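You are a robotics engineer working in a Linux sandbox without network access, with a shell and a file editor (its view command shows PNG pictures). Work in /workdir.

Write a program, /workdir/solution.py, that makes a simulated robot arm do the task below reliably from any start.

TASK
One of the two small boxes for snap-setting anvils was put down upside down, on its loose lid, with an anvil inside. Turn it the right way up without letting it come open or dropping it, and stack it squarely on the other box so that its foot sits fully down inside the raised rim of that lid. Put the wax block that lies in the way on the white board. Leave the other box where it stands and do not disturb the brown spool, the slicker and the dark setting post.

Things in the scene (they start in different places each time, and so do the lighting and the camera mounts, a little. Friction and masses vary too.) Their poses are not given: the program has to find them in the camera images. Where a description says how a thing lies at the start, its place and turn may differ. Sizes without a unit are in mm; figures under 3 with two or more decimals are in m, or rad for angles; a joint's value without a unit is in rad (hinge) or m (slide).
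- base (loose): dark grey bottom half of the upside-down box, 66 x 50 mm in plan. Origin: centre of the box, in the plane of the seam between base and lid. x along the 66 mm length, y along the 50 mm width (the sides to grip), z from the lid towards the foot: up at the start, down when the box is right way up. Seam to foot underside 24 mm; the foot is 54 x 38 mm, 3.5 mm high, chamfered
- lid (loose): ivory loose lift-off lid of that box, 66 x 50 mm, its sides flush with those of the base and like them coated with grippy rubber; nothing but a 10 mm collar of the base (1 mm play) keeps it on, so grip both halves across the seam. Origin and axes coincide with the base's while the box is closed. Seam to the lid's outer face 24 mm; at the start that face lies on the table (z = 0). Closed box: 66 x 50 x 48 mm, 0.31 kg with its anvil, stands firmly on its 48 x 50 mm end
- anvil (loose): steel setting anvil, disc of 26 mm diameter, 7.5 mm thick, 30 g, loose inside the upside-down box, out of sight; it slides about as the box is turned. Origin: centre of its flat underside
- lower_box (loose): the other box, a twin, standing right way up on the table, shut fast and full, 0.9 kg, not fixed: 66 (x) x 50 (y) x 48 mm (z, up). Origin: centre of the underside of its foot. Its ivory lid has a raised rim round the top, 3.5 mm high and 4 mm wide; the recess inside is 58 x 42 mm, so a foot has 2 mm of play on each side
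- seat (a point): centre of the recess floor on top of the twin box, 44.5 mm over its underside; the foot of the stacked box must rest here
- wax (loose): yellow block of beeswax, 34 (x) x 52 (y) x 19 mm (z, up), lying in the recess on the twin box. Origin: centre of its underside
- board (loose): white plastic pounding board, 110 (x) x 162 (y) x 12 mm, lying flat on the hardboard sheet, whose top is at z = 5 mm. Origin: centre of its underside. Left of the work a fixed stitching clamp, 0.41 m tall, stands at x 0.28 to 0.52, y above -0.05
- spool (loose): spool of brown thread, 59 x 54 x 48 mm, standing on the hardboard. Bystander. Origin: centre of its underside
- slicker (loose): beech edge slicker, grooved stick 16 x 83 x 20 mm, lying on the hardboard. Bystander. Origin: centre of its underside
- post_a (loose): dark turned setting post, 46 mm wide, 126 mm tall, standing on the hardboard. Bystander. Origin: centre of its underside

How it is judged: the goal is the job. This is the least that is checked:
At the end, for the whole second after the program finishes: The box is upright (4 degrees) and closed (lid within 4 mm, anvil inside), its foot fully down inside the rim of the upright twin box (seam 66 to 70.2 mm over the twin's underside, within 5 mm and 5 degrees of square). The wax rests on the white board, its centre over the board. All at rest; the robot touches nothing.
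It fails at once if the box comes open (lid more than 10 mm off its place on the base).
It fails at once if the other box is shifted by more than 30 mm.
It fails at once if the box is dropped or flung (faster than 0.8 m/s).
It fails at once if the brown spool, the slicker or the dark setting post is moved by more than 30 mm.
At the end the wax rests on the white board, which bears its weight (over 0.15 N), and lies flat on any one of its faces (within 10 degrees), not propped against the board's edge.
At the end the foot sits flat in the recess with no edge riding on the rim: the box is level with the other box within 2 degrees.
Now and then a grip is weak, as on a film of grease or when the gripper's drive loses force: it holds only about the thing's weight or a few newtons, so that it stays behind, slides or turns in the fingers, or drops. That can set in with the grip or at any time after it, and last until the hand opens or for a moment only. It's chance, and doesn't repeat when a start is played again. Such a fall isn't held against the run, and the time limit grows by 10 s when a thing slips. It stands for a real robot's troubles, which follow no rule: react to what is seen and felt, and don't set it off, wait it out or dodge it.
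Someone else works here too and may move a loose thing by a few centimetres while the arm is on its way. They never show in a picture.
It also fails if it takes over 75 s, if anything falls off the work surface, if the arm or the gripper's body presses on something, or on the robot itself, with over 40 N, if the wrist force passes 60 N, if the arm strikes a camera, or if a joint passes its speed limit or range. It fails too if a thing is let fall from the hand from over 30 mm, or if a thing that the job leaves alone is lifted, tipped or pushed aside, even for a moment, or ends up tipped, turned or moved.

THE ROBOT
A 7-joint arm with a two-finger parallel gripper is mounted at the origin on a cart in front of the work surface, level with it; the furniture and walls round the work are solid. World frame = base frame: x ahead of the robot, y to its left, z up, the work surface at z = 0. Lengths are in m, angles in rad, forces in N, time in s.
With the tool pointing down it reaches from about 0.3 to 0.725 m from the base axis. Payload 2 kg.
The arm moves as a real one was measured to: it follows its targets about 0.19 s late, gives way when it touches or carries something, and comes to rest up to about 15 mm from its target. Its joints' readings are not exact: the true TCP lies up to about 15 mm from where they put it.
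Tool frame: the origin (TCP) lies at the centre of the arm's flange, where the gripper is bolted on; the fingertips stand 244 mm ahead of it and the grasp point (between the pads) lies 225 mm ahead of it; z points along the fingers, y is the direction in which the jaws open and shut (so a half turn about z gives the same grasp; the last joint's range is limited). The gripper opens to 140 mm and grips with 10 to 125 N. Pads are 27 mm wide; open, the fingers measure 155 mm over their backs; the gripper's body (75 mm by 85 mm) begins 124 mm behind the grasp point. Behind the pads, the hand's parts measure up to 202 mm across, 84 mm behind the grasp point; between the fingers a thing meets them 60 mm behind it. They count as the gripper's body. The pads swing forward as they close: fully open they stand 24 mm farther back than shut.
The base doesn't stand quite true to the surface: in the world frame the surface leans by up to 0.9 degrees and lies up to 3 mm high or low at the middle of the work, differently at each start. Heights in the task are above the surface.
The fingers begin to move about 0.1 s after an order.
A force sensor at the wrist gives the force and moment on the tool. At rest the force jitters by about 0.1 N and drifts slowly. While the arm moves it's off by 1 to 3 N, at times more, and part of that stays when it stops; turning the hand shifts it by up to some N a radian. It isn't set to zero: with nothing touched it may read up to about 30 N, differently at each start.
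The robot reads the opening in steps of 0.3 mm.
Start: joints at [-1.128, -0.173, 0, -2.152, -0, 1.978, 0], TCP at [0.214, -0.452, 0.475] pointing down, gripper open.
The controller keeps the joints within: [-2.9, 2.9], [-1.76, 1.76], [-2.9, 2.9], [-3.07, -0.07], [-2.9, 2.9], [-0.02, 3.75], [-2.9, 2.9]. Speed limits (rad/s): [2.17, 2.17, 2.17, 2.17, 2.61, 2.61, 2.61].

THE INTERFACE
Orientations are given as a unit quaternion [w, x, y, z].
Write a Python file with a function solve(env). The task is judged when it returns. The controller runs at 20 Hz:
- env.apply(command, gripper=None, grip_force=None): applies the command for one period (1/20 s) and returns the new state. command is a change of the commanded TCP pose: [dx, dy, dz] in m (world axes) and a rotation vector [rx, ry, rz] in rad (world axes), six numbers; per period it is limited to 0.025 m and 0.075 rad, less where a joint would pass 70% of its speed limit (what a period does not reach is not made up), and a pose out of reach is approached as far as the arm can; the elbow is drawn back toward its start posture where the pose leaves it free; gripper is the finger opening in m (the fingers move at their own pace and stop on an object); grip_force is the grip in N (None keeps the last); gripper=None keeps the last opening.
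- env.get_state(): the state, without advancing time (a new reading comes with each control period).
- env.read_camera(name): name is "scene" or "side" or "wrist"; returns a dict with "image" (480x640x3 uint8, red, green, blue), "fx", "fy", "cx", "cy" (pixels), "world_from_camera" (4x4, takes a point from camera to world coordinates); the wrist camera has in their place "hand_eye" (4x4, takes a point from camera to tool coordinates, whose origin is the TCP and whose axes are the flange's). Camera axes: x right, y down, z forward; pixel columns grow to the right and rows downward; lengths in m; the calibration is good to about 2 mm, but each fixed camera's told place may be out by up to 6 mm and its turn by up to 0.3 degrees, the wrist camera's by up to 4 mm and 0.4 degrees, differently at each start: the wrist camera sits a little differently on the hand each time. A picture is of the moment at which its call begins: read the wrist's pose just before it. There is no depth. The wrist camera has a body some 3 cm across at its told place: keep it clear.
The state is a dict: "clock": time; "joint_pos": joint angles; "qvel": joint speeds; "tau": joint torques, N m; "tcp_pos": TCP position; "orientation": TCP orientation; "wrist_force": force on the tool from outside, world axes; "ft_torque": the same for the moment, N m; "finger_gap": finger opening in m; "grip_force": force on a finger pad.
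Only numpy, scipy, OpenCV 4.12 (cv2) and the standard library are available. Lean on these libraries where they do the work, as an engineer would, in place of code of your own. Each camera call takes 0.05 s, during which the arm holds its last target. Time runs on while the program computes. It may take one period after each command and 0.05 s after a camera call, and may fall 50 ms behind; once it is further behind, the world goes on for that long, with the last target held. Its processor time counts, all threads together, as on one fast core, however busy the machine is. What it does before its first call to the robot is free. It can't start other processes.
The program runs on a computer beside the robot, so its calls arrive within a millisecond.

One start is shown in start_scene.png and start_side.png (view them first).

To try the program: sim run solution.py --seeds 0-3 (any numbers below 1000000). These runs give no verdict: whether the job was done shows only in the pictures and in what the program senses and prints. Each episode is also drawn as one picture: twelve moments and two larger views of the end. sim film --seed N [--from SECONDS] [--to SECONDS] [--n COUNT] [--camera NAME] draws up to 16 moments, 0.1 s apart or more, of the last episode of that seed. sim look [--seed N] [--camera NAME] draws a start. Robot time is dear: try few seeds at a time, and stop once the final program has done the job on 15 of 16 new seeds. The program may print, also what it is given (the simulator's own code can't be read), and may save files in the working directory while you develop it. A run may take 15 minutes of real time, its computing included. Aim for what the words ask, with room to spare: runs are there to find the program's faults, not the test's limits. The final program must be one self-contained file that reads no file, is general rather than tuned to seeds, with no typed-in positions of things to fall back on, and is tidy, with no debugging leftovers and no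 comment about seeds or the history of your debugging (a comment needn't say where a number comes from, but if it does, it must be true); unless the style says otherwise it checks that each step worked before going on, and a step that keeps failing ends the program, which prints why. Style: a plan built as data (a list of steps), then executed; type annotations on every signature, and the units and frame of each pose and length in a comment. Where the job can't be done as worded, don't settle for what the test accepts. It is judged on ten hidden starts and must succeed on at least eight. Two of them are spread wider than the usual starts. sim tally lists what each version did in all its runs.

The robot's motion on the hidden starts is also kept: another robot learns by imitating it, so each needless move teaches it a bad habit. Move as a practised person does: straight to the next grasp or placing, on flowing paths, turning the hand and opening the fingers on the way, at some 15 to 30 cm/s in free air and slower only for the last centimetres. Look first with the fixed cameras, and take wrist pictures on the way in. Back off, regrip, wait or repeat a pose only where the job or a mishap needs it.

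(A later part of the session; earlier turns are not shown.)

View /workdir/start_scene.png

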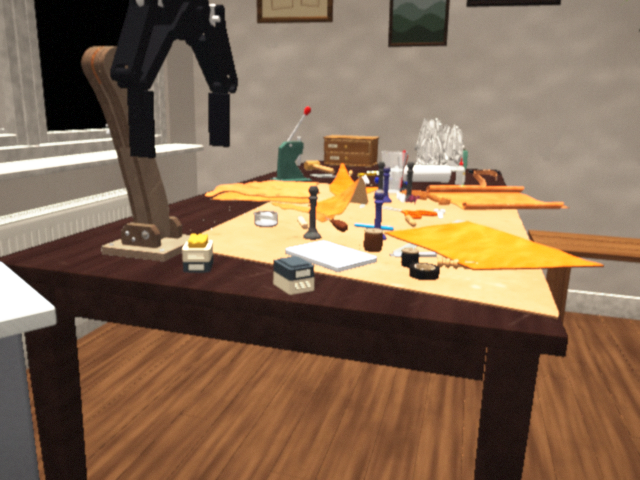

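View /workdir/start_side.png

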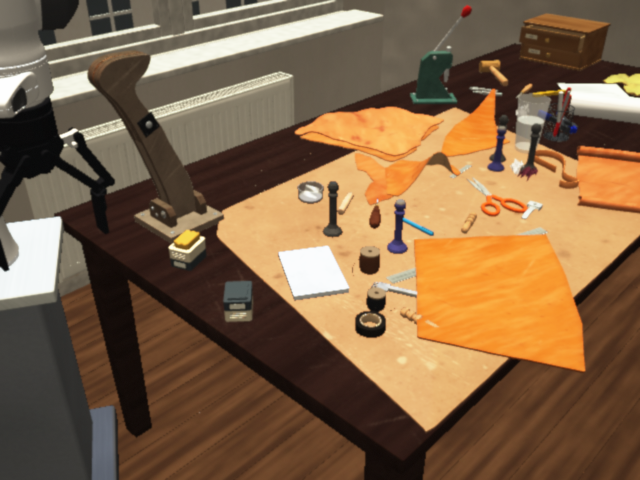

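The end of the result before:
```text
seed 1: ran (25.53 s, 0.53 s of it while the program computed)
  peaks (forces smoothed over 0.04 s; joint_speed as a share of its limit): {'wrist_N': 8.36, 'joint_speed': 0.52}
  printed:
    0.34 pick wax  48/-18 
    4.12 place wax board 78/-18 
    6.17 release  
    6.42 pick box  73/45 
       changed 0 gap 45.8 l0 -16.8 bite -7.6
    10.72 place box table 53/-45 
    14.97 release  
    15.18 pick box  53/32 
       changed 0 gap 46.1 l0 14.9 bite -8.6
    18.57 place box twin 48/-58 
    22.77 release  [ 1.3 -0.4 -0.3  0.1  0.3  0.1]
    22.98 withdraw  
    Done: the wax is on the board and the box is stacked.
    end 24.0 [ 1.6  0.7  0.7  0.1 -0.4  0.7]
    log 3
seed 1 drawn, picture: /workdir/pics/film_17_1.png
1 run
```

View /workdir/pics/film_17_1.png

```bash
cd /workdir && python3 an.py 3 pw 19 26 1; python3 an.py 3 u 18 26 | cut -c1-170;  python3 an.py 3 t 20.5 24 | cut -c1-220
```

View /workdir/m.png

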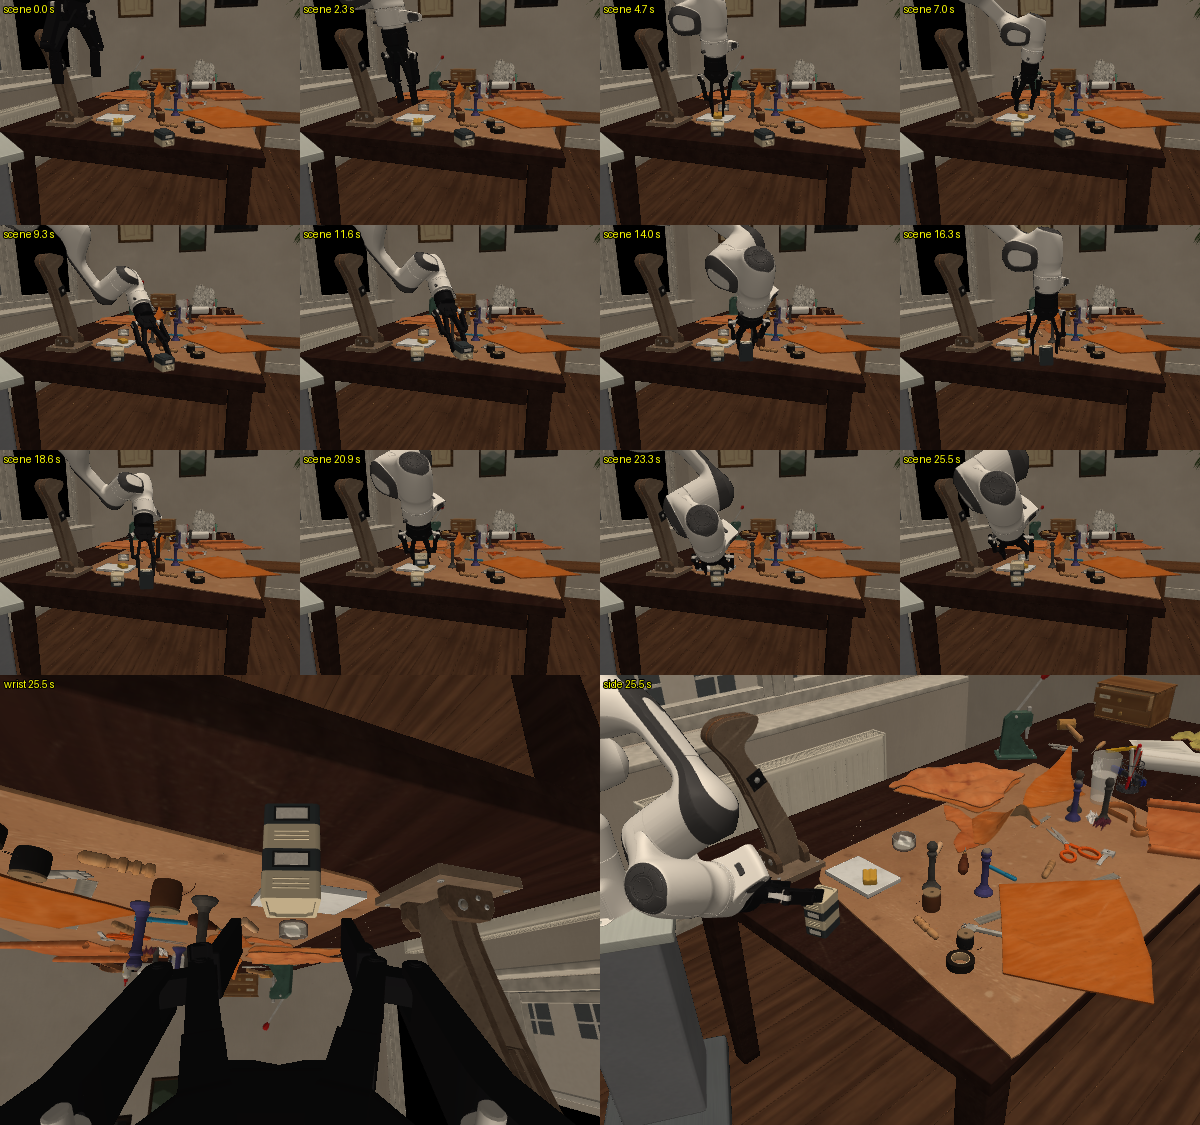

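```text
18.52   box m0 [  14.9   -0.1  250.6 -179.7   58.2    0.4] sd [0.3 0.3 1. ] [ 0.1  0.1  1.  -0.1  0.1 -0. ] 0.92 0.76 0.94
18.88   box m0 [  14.8   -0.1  250.4 -179.7   58.3    0.4] sd [0.3 0.3 0.9] [ 0.   0.1  0.7 -0.1  0.  -0. ] 0.92 0.76 0.94
18.88  twin m0 [ 472.9 -250.7   23.2   49.5    0.2 -179.9] sd [1.7 1.  3.6] [ 0.5 -0.1  0.9  0.1 -0.2  0.5] 0.97 0.28 0.95
19.22   box m0 [  14.7   -0.1  250.2 -179.7   58.3    0.4] sd [0.3 0.3 0.8] [ 0.   0.1  0.6 -0.1  0.  -0. ] 0.92 0.76 0.93
19.22  twin m1 [ 472.9 -250.7   23.2   49.5    0.2 -179.9] sd [1.9 1.2 3.6] [ 0.6 -0.9 -0.   0.1 -0.2  0.4] 0.80 0.19 1.00
19.57   box m0 [  14.7   -0.1  250.1 -179.7   58.3    0.4] sd [0.3 0.3 0.8] [ 0.  -0.   0.3 -0.1  0.  -0. ] 0.96 0.76 0.94
19.57  twin m2 [ 472.9 -250.7   23.2   49.5    0.2 -179.9] sd [2.2 1.7 3.9] [0. 0. 0. 0. 0. 0.] 0.00 0.00 0.00
19.93   box m0 [  14.6   -0.2  250.1 -179.7   58.4    0.4] sd [0.3 0.3 0.8] [-0.1 -0.1  0.3 -0.1  0.2  0. ] 0.86 0.76 0.98
19.93  twin m0 [ 473.8 -252.8   23.8   49.8    0.5 -180. ] sd [1.  1.2 3.8] [ 0.  -0.6  2.7 -0.1  0.1  0.8] 0.65 0.40 1.00 | [ 0.9 -5.1 21.7  0.  -0.   1.1] 0.67 0.52 1.0
20.27   box m0 [  14.5   -0.1  250.1 -179.7   58.5    0.4] sd [0.4 0.4 0.7] [-0.1 -0.1  0.1 -0.2  0.1  0. ] 0.94 0.76 1.00
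20.27  twin m0 [ 472.3 -252.4   24.6   49.7    0.3  180. ] sd [0.5 1.6 3.3] [-0.  -0.7  1.5  0.2 -0.1 -0.3] 0.69 0.61 0.79 | [-0.2 -4.5  9.3  0.4 -0.2 -0.9] 0.67 0.62 0.7
20.62   box m0 [  14.5   -0.2  250.  -179.7   58.5    0.4] sd [0.5 0.5 0.5] [-0.3 -0.3  0.3 -0.1  0.1  0. ] 0.76 0.76 0.96
20.62  twin m0 [ 469.  -252.5   24.2   49.5    0.5 -180. ] sd [0.7 1.4 1.9] [-0.3 -0.5  0.6 -0.1  0.1 -0.1] 0.72 0.79 0.89
20.97   box m0 [  14.5   -0.   250.  -179.7   58.5    0.5] sd [0.5 0.6 0.4] [ 0.1  0.   0.   0.1 -0.1 -0.1] 0.88 0.76 0.95
20.97  twin m0 [ 465.7 -251.6   23.5   49.4    0.7 -179.8] sd [0.6 0.9 1. ] [-0.1  0.  -0.1 -0.   0.2  0. ] 0.93 0.88 0.97
21.32   box m0 [  14.6   -0.1  249.9 -179.7   58.4    0.4] sd [0.6 0.6 0.3] [-0.   0.   0.1  0.1 -0.1  0. ] 0.91 0.76 0.97
21.32  twin m0 [ 465.2 -249.5   22.2   49.5    0.6 -179.7] sd [0.7 0.8 0.6] [ 0.2  0.4 -0.2  0.1  0.   0.1] 0.95 0.78 0.98
21.68   box m0 [  14.5   -0.1  249.8 -179.7   58.4    0.4] sd [0.6 0.6 0.3] [-0.4 -0.4  0.  -0.1  0.1  0.1] 0.84 0.76 1.00
21.68  twin m0 [ 465.3 -249.1   22.    49.4    0.6 -179.6] sd [0.6 0.6 0.5] [ 0.3  0.3 -0.2  0.1 -0.  -0.1] 0.94 0.76 0.99
22.02   box m0 [  14.5   -0.1  249.6 -179.7   58.4    0.4] sd [0.6 0.6 0.3] [-0.4 -0.4  0.2  0.1 -0.  -0.1] 0.82 0.76 0.99
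22.02  twin m0 [ 465.4 -248.9   21.9   49.4    0.6 -179.6] sd [0.5 0.5 0.4] [ 0.2  0.2 -0.1  0.1  0.  -0.1] 0.95 0.75 0.99
22.38   box m0 [  14.4   -0.1  249.4 -179.7   58.4    0.4] sd [0.6 0.6 0.3] [-0.6 -0.6  0.1 -0.2  0.1  0.1] 0.87 0.76 1.00
22.38  twin m0 [ 465.5 -248.9   21.9   49.4    0.5 -179.6] sd [0.5 0.5 0.4] [ 0.2  0.2 -0.   0.1 -0.1  0.1] 0.96 0.68 1.00
22.72   box m0 [  14.4   -0.2  249.4 -179.7   58.4    0.4] sd [0.6 0.6 0.3] [ 0.   0.1  0.   0.1 -0.1  0. ] 0.81 0.74 1.00
22.72  twin m0 [ 465.5 -248.8   21.8   49.4    0.5 -179.6] sd [0.5 0.5 0.4] [ 0.3  0.1 -0.1  0.1 -0.2 -0.2] 0.81 0.65 1.00
23.07   box m0 [ 467.5 -247.9   65.6 -131.2   -0.9  179.5] sd [0.8 0.9 0.4] [ 0.   0.  -0.  -0.   0.  -0.1] 0.87 0.99 1.00 | [ 0.  -0.  -0.  -0.   0.  -0.1] 0.87 1.00 1.0
23.07  twin m0 [ 465.5 -248.8   21.8   49.4    0.4 -179.6] sd [0.5 0.5 0.4] [ 0.2  0.2 -0.1  0.1 -0.  -0.2] 0.97 0.65 1.00
23.43   box m0 [ 467.7 -247.9   65.6 -131.3   -0.7  179.5] sd [0.6 0.7 0.3] [ 0.2  0.1 -0.   0.1 -0.1 -0. ] 0.89 0.99 1.00
23.43  twin m0 [ 465.5 -248.9   21.7   49.4    0.4 -179.6] sd [0.5 0.5 0.4] [ 0.  -0.4  0.1 -0.  -0.1 -0.6] 0.98 0.65 1.00
23.77   box m0 [ 467.  -248.5   64.8 -131.4   -0.8  179.5] sd [0.6 0.7 0.4] [-0.5 -0.6  0.  -0.1  0.1 -0.1] 0.79 0.99 0.97
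23.77  twin m0 [ 465.  -249.3   21.    49.4    0.4 -179.6] sd [0.6 0.7 0.6] [-0.2 -0.4  0.1  0.  -0.1 -0.3] 0.97 0.64 0.99
20.52 [ 481.6 -310.6  121.4   51.1  -21.6   -0.2] err [-2.3 -3.1 -0.1  0.   0.8 -0.3] trim [-1.7 -0.6  2.1 -0.   0.1 -0.2] F [  2.4 -10.3  -7.7] push 1.0 46.1 99
20.57 [ 478.8 -307.2  119.7   50.9  -24.4   -0. ] err [-2.6 -2.5  0.1 -0.1  1.  -0.2] trim [-1.7 -0.6  2.1 -0.   0.1 -0.2] F [  1.1 -11.8  -8.3] push 1.1 46.1 99
20.62 [ 475.  -302.7  118.2   50.7  -27.2    0.4] err [-4.  -0.7  0.4 -0.2  1.1  0.2] trim [-1.7 -0.6  2.1 -0.   0.1 -0.2] F [  0.2 -12.8  -8.4] push 0.4 46.1 99
20.73 [ 467.8 -293.7  115.9   50.3  -33.3    1.2] err [-6.3  2.6  1.8 -0.3  1.1  1.1] trim [-1.7 -0.7  2.1 -0.   0.1 -0.2] F [  1.1 -10.5  -7.9] push 0.7 46.1 99
20.77 [ 464.3 -291.9  114.1   50.1  -35.8    1.4] err [-8.   2.7  1.  -0.4  0.5  1.2] trim [-1.7 -0.7  2.1 -0.   0.1 -0.2] F [  0.1 -10.9  -8.3] push 0.1 46.1 99
20.82 [ 462.3 -290.3  112.6   50.   -38.3    1.3] err [-7.5  1.6  1.2 -0.4  0.7  1.1] trim [-1.7 -0.7  2.1 -0.   0.1 -0.2] F [  0.3 -11.7  -7.3] push 0.4 46.1 99
20.88 [ 460.8 -288.3  111.2   49.9  -41.     1.1] err [-6.3  1.1  1.5 -0.3  0.7  0.9] trim [-1.7 -0.7  2.  -0.   0.1 -0.2] F [ -0.8 -12.9  -8.3] push 0.4 46.1 99
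20.93 [ 459.1 -286.5  109.4   49.8  -43.5    1. ] err [-5.5  0.6  1.3 -0.3  0.6  0.8] trim [-1.7 -0.7  2.  -0.   0.1 -0.2] F [  0.5 -12.3  -8.1] push 0.0 46.1 99
20.98 [ 457.2 -284.8  107.2   49.7  -45.8    0.9] err [-5.   0.2  0.8 -0.2  0.6  0.6] trim [-1.7 -0.7  2.  -0.   0.1 -0.2] F [  0.5 -11.6  -7.8] push 0.3 46.1 99
21.07 [ 453.4 -280.9  101.6   49.5  -50.     0.8] err [-4.6  0.1  0.6 -0.2  0.7  0.5] trim [-1.7 -0.7  2.  -0.   0.1 -0.2] F [ -0.7 -12.   -7.5] push 0.7 46.1 99
21.12 [ 451.2 -279.5   97.7   49.3  -51.5    0.8] err [-5.4  0.3 -1.3 -0.3  0.4  0.5] trim [-1.7 -0.7  2.  -0.   0.1 -0.2] F [ -0.  -10.9  -8.2] push 0.5 46.1 99
21.18 [ 449.3 -278.2   93.8   49.2  -52.9    0.9] err [-5.3  0.1 -1.8 -0.3  0.4  0.5] trim [-1.7 -0.7  2.  -0.   0.1 -0.2] F [ -0.1 -11.7  -9.8] push -0.6 46.1 99
21.23 [ 447.8 -276.6   90.    49.   -54.1    0.9] err [-5.1  0.4 -2.4 -0.4  0.4  0.4] trim [-1.6 -0.7  2.  -0.   0.1 -0.2] F [ -1.  -11.9 -10.2] push -1.9 46.1 99
21.27 [ 446.6 -275.3   86.5   48.9  -55.1    1. ] err [-4.8  0.7 -3.  -0.4  0.4  0.5] trim [-1.6 -0.7  2.  -0.   0.1 -0.2] F [ -0.1 -10.5  -9.7] push -1.8 46.1 99
21.32 [ 446.  -274.4   83.5   48.8  -55.8    1. ] err [-4.3  0.8 -3.6 -0.4  0.3  0.4] trim [-1.5 -0.7  2.1 -0.   0.1 -0.2] F [ -0.3 -11.5  -9.3] push -1.3 46.1 99
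21.43 [ 446.1 -273.8   79.3   48.8  -56.8    1. ] err [-2.6  0.3 -4.  -0.3  0.3  0.3] trim [-1.4 -0.7  2.2 -0.   0.1 -0.2] F [  0.2 -11.6  -8.7] push -1.1 46.1 99
21.48 [ 446.5 -273.8   78.1   48.8  -57.1    1. ] err [-1.8  0.  -4.1 -0.2  0.3  0.3] trim [-1.3 -0.8  2.3 -0.   0.  -0.2] F [  0.5 -12.   -9. ] push -1.0 46.1 99
21.52 [ 446.8 -273.5   77.4   48.9  -57.3    0.9] err [-1.2 -0.2 -3.4 -0.1  0.2  0.2] trim [-1.2 -0.8  2.5 -0.   0.  -0.2] F [ -0.3 -11.   -8.7] push -0.9 46.1 99
21.57 [ 447.1 -272.9   77.3   48.9  -57.4    0.9] err [-0.6 -0.1 -2.4 -0.   0.2  0.1] trim [-1.2 -0.8  2.6 -0.   0.  -0.2] F [ -0.3 -11.4  -8.5] push -0.6 46.1 99
21.62 [ 447.8 -272.2   77.7   49.   -57.5    0.8] err [ 0.3  0.2 -1.1  0.1  0.2  0. ] trim [-1.2 -0.8  2.7  0.   0.  -0.2] F [  0.4 -12.4  -8.1] push -0.1 46.1 99
21.68 [ 448.4 -271.6   78.2   49.1  -57.6    0.8] err [ 1.1  0.6  0.   0.2  0.1 -0.1] trim [-1.3 -0.8  2.8  0.  -0.  -0.2] F [  0.5 -11.4  -8.2] push -0.0 46.1 99
21.77 [ 449.4 -270.7   79.1   49.2  -57.9    0.7] err [ 2.1  1.   2.4  0.3 -0.1 -0.2] trim [-1.4 -0.8  2.7  0.   0.  -0.2] F [  1.  -11.4  -8.2] push 1.4 46.1 99
21.82 [ 449.4 -270.7   79.4   49.2  -57.9    0.7] err [ 2.2  0.9  3.3  0.3 -0.2 -0.2] trim [-1.5 -0.8  2.6  0.   0.  -0.2] F [  0.8 -11.3  -7.7] push 1.3 46.1 99
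21.88 [ 449.2 -270.8   79.5   49.1  -58.     0.7] err [ 2.   0.6  3.8  0.3 -0.2 -0.2] trim [-1.6 -0.9  2.4  0.   0.  -0.2] F [  0.7 -11.6  -7.7] push 1.5 46.1 99
21.93 [ 448.7 -271.1   79.1   49.   -58.     0.7] err [ 1.5  0.1  3.6  0.1 -0.2 -0.2] trim [-1.7 -0.9  2.3 -0.   0.  -0.2] F [  0.2 -11.8  -8.3] push 1.2 46.1 99
21.98 [ 448.1 -271.6   78.2   48.8  -58.     0.7] err [ 0.9 -0.5  3.   0.  -0.2 -0.2] trim [-1.8 -0.9  2.1 -0.   0.1 -0.2] F [ -0.2 -12.1  -8.7] push 0.6 46.1 99
22.02 [ 447.5 -272.1   77.3   48.7  -57.9    0.7] err [ 0.3 -1.   2.2 -0.1 -0.1 -0.2] trim [-1.8 -0.9  1.9 -0.   0.1 -0.2] F [ -0.1 -11.7  -8.4] push 0.3 46.1 99
22.12 [ 447.1 -272.3   75.8   48.6  -57.8    0.7] err [-0.2 -1.3  1.4 -0.2 -0.  -0.2] trim [-1.7 -0.9  1.9 -0.   0.1 -0.2] F [  0.2 -11.4  -8.6] push 0.1 46.1 99
22.18 [ 447.4 -272.1   75.2   48.6  -57.8    0.8] err [ 0.2 -1.1  1.2 -0.2  0.  -0.2] trim [-1.6 -0.8  1.8 -0.   0.1 -0.2] F [  0.4 -11.3  -8.5] push -0.2 46.1 99
22.23 [ 447.6 -271.4   74.4   48.6  -57.8    0.8] err [ 0.3 -0.5  1.2 -0.1  0.  -0.2] trim [-1.6 -0.8  1.7  0.   0.1 -0.1] F [  1.  -11.9  -8. ] push -0.0 46.1 99
22.27 [ 447.6 -270.4   73.3   48.8  -57.7    0.8] err [ 0.2  0.4  1.   0.1  0.1 -0.2] trim [-1.5 -0.8  1.6  0.   0.1 -0.1] F [  1.3 -11.8  -7.8] push 0.2 46.1 99
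22.32 [ 447.5 -269.4   72.    49.   -57.6    0.9] err [ 0.1  1.4  0.7  0.3  0.2 -0.1] trim [-1.5 -0.9  1.6  0.   0.1 -0.1] F [  0.6 -11.3  -8.4] push 0.1 46.1 99
22.38 [ 447.5 -268.6   70.8   49.1  -57.5    1. ] err [ 0.1  2.1  0.5  0.4  0.3 -0.1] trim [-1.6 -1.   1.5  0.   0.1 -0.1] F [  0.2 -11.7  -8. ] push -0.0 46.1 99
22.48 [ 448.4 -268.2   68.9   48.9  -57.6    1. ] err [ 0.9  2.4  0.8  0.3  0.2 -0. ] trim [-1.7 -1.1  1.4  0.   0.1 -0.1] F [  1.  -11.1  -8. ] push 0.1 46.1 99
22.52 [ 448.4 -268.4   68.1   48.8  -57.6    1.1] err [1.  2.2 0.7 0.1 0.2 0. ] trim [-1.8 -1.2  1.3  0.1  0.1 -0.2] F [  0.4 -11.6  -7.7] push 0.5 46.1 99
22.57 [ 448.3 -268.9   67.4   48.7  -57.7    1.1] err [0.8 1.7 1.  0.  0.1 0. ] trim [-1.9 -1.3  1.3  0.1  0.1 -0.2] F [  0.4 -10.7  -6.7] push 1.2 46.1 99
22.62 [ 448.2 -269.1   67.2   48.6  -57.9    1.2] err [ 0.7  1.4  1.8 -0.1 -0.1  0.1] trim [-1.9 -1.4  1.2  0.1  0.1 -0.2] F [ -0.5 -10.   -4. ] push 3.0 46.1 99
22.68 [ 448.3 -269.1   67.3   48.5  -58.     1.2] err [ 0.7  1.4  3.  -0.2 -0.2  0.1] trim [-2.  -1.5  1.1  0.1  0.1 -0.2] F [ -0.1 -10.2  -5.7] push 3.6 46.1 99
22.73 [ 448.2 -269.2   67.2   48.4  -58.2    1.2] err [ 0.6  1.3  2.9 -0.2 -0.3  0.1] trim [-2.  -1.5  1.1  0.1  0.1 -0.2] F [  0.1 -10.4  -5.4] push 2.9 46.1 99
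22.82 [ 448.3 -269.3   67.4   48.3  -58.4    1.2] err [ 0.7  1.2  3.1 -0.3 -0.6  0.1] trim [-2.  -1.5  1.1  0.1  0.1 -0.2] F [  0.6 -10.8  -7.1] push 2.3 46.1 99
22.88 [ 448.3 -269.7   67.4   48.3  -58.4    1.1] err [ 0.7  0.8  3.1 -0.3 -0.6  0. ] trim [-2.  -1.5  1.1  0.1  0.1 -0.2] F [  0.4 -10.6  -7. ] push 1.1 46.1 99
22.93 [ 448.4 -270.2   67.4   48.4  -58.4    1. ] err [ 0.9  0.3  3.1 -0.3 -0.6 -0.1] trim [-2.  -1.5  1.1  0.1  0.1 -0.2] F [  0.  -10.6  -5.1] push 2.0 55.9 0
22.98 [ 449.  -270.7   68.1   48.5  -58.5    0.8] err [ 1.4 -0.2  3.8 -0.2 -0.6 -0.3] trim [-2.  -1.5  1.1  0.1  0.1 -0.2] F [  0.7 -11.2  -4.5] push 3.2 68.6 0
23.02 [ 449.7 -271.3   68.9   48.7  -58.5    0.6] err [ 2.1 -0.8  4.6  0.  -0.7 -0.5] trim [-1.9 -1.5  1.   0.   0.1 -0.2] F [  0.3 -11.4  -5. ] push 3.1 71.1 0
23.07 [ 450.3 -271.8   69.7   48.8  -58.6    0.4] err [ 2.7 -1.3  5.4  0.2 -0.8 -0.7] trim [-1.9 -1.4  0.9  0.   0.1 -0.1] F [  0.3 -10.6  -4.4] push 3.1 71.1 0
23.18 [ 448.3 -271.4   68.2   49.1  -58.2    0.6] err [ 1.  -0.6  3.2  0.4 -0.4 -0.5] trim [-1.9 -1.4  0.7  0.   0.2 -0.1] F [  1.1 -11.6  -5.2] push 0.6 71.1 0
23.23 [ 447.  -270.8   67.4   49.1  -58.1    0.8] err [-0.2  0.2  2.   0.5 -0.2 -0.3] trim [-1.9 -1.4  0.7 -0.   0.2 -0.1] F [  1.3 -11.4  -5.1] push 1.0 71.1 0
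23.27 [ 445.9 -270.6   66.9   49.   -57.9    1.1] err [-0.6  1.2 -0.5  0.4 -0.1 -0. ] trim [-1.9 -1.3  0.6 -0.   0.2 -0.1] F [  0.4 -10.8  -5.2] push 1.0 71.1 0
23.32 [ 444.9 -271.4   67.    48.9  -57.8    1.3] err [-0.4  1.8 -3.5  0.2  0.1  0.2] trim [-1.9 -1.3  0.6 -0.   0.2 -0.1] F [ -0.  -10.8  -5.6] push 0.1 71.1 0
23.38 [ 444.  -273.1   68.4   48.7  -57.6    1.4] err [ 0.1  1.9 -6.3  0.1  0.2  0.3] trim [-1.9 -1.4  0.7 -0.   0.2 -0.1] F [  0.3 -11.4  -5.8] push -0.5 71.1 0
23.43 [ 442.8 -275.2   71.6   48.7  -57.6    1.4] err [ 0.7  1.8 -7.8 -0.   0.2  0.4] trim [-1.9 -1.4  0.8 -0.   0.2 -0.1] F [  1.  -10.4  -6.4] push -0.9 71.1 0
23.52 [ 439.4 -280.9   83.5   48.6  -57.9    1.4] err [ 1.6  1.1 -7.7 -0.  -0.   0.3] trim [-2.  -1.4  0.8 -0.   0.2 -0.1] F [  1.  -11.4  -6.5] push -1.4 71.1 0
23.57 [ 437.5 -284.6   90.7   48.7  -57.9    1.2] err [ 1.2 -0.9 -4.6  0.1 -0.1  0.1] trim [-2.  -1.4  0.9 -0.   0.2 -0.1] F [ -0.5 -11.6  -4.8] push -0.5 71.1 0
23.62 [ 435.3 -288.    98.    48.8  -57.9    1. ] err [ 1.1 -1.8 -3.1  0.1 -0.1 -0.1] trim [-2.  -1.4  1.  -0.   0.2 -0.1] F [  0.2 -12.8  -5.1] push 0.1 71.1 0
23.68 [ 432.8 -291.2  105.5   48.8  -57.9    0.9] err [ 0.8 -2.4 -1.6  0.2 -0.1 -0.2] trim [-2.  -1.3  1.  -0.   0.2 -0.1] F [  0.1 -12.2  -4.3] push 0.3 71.1 0
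23.73 [ 430.3 -294.1  112.6   48.9  -57.9    0.8] err [ 0.4 -3.  -0.3  0.2 -0.  -0.3] trim [-2.  -1.3  1.1 -0.   0.2 -0.1] F [ -1.5 -12.3  -5.4] push 0.3 71.1 0
23.77 [ 428.  -296.7  118.9   48.9  -57.8    0.7] err [ 0.  -3.3  0.7  0.3  0.  -0.4] trim [-2.  -1.3  1.1 -0.   0.2 -0.1] F [  0.5 -12.4  -4. ] push 0.5 71.1 0
23.88 [ 424.1 -300.3  128.3   48.9  -57.6    0.7] err [-0.8 -3.3  1.8  0.2  0.2 -0.4] trim [-2.  -1.2  1.   0.   0.2 -0.1] F [ -0.1 -11.1  -4.3] push 1.4 71.1 0
23.93 [ 422.8 -301.3  131.1   48.9  -57.6    0.6] err [-1.3 -3.3  2.3  0.2  0.3 -0.5] trim [-1.9 -1.   0.9  0.   0.2 -0.1] F [  0.  -12.   -4.3] push 1.5 71.1 0
23.98 [ 422.5 -302.   132.7   48.9  -57.5    0.6] err [-1.1 -3.4  2.4  0.2  0.3 -0.5] trim [-1.8 -0.9  0.7  0.   0.2 -0.1] F [  0.8 -10.9  -3.8] push 1.7 71.1 0
```

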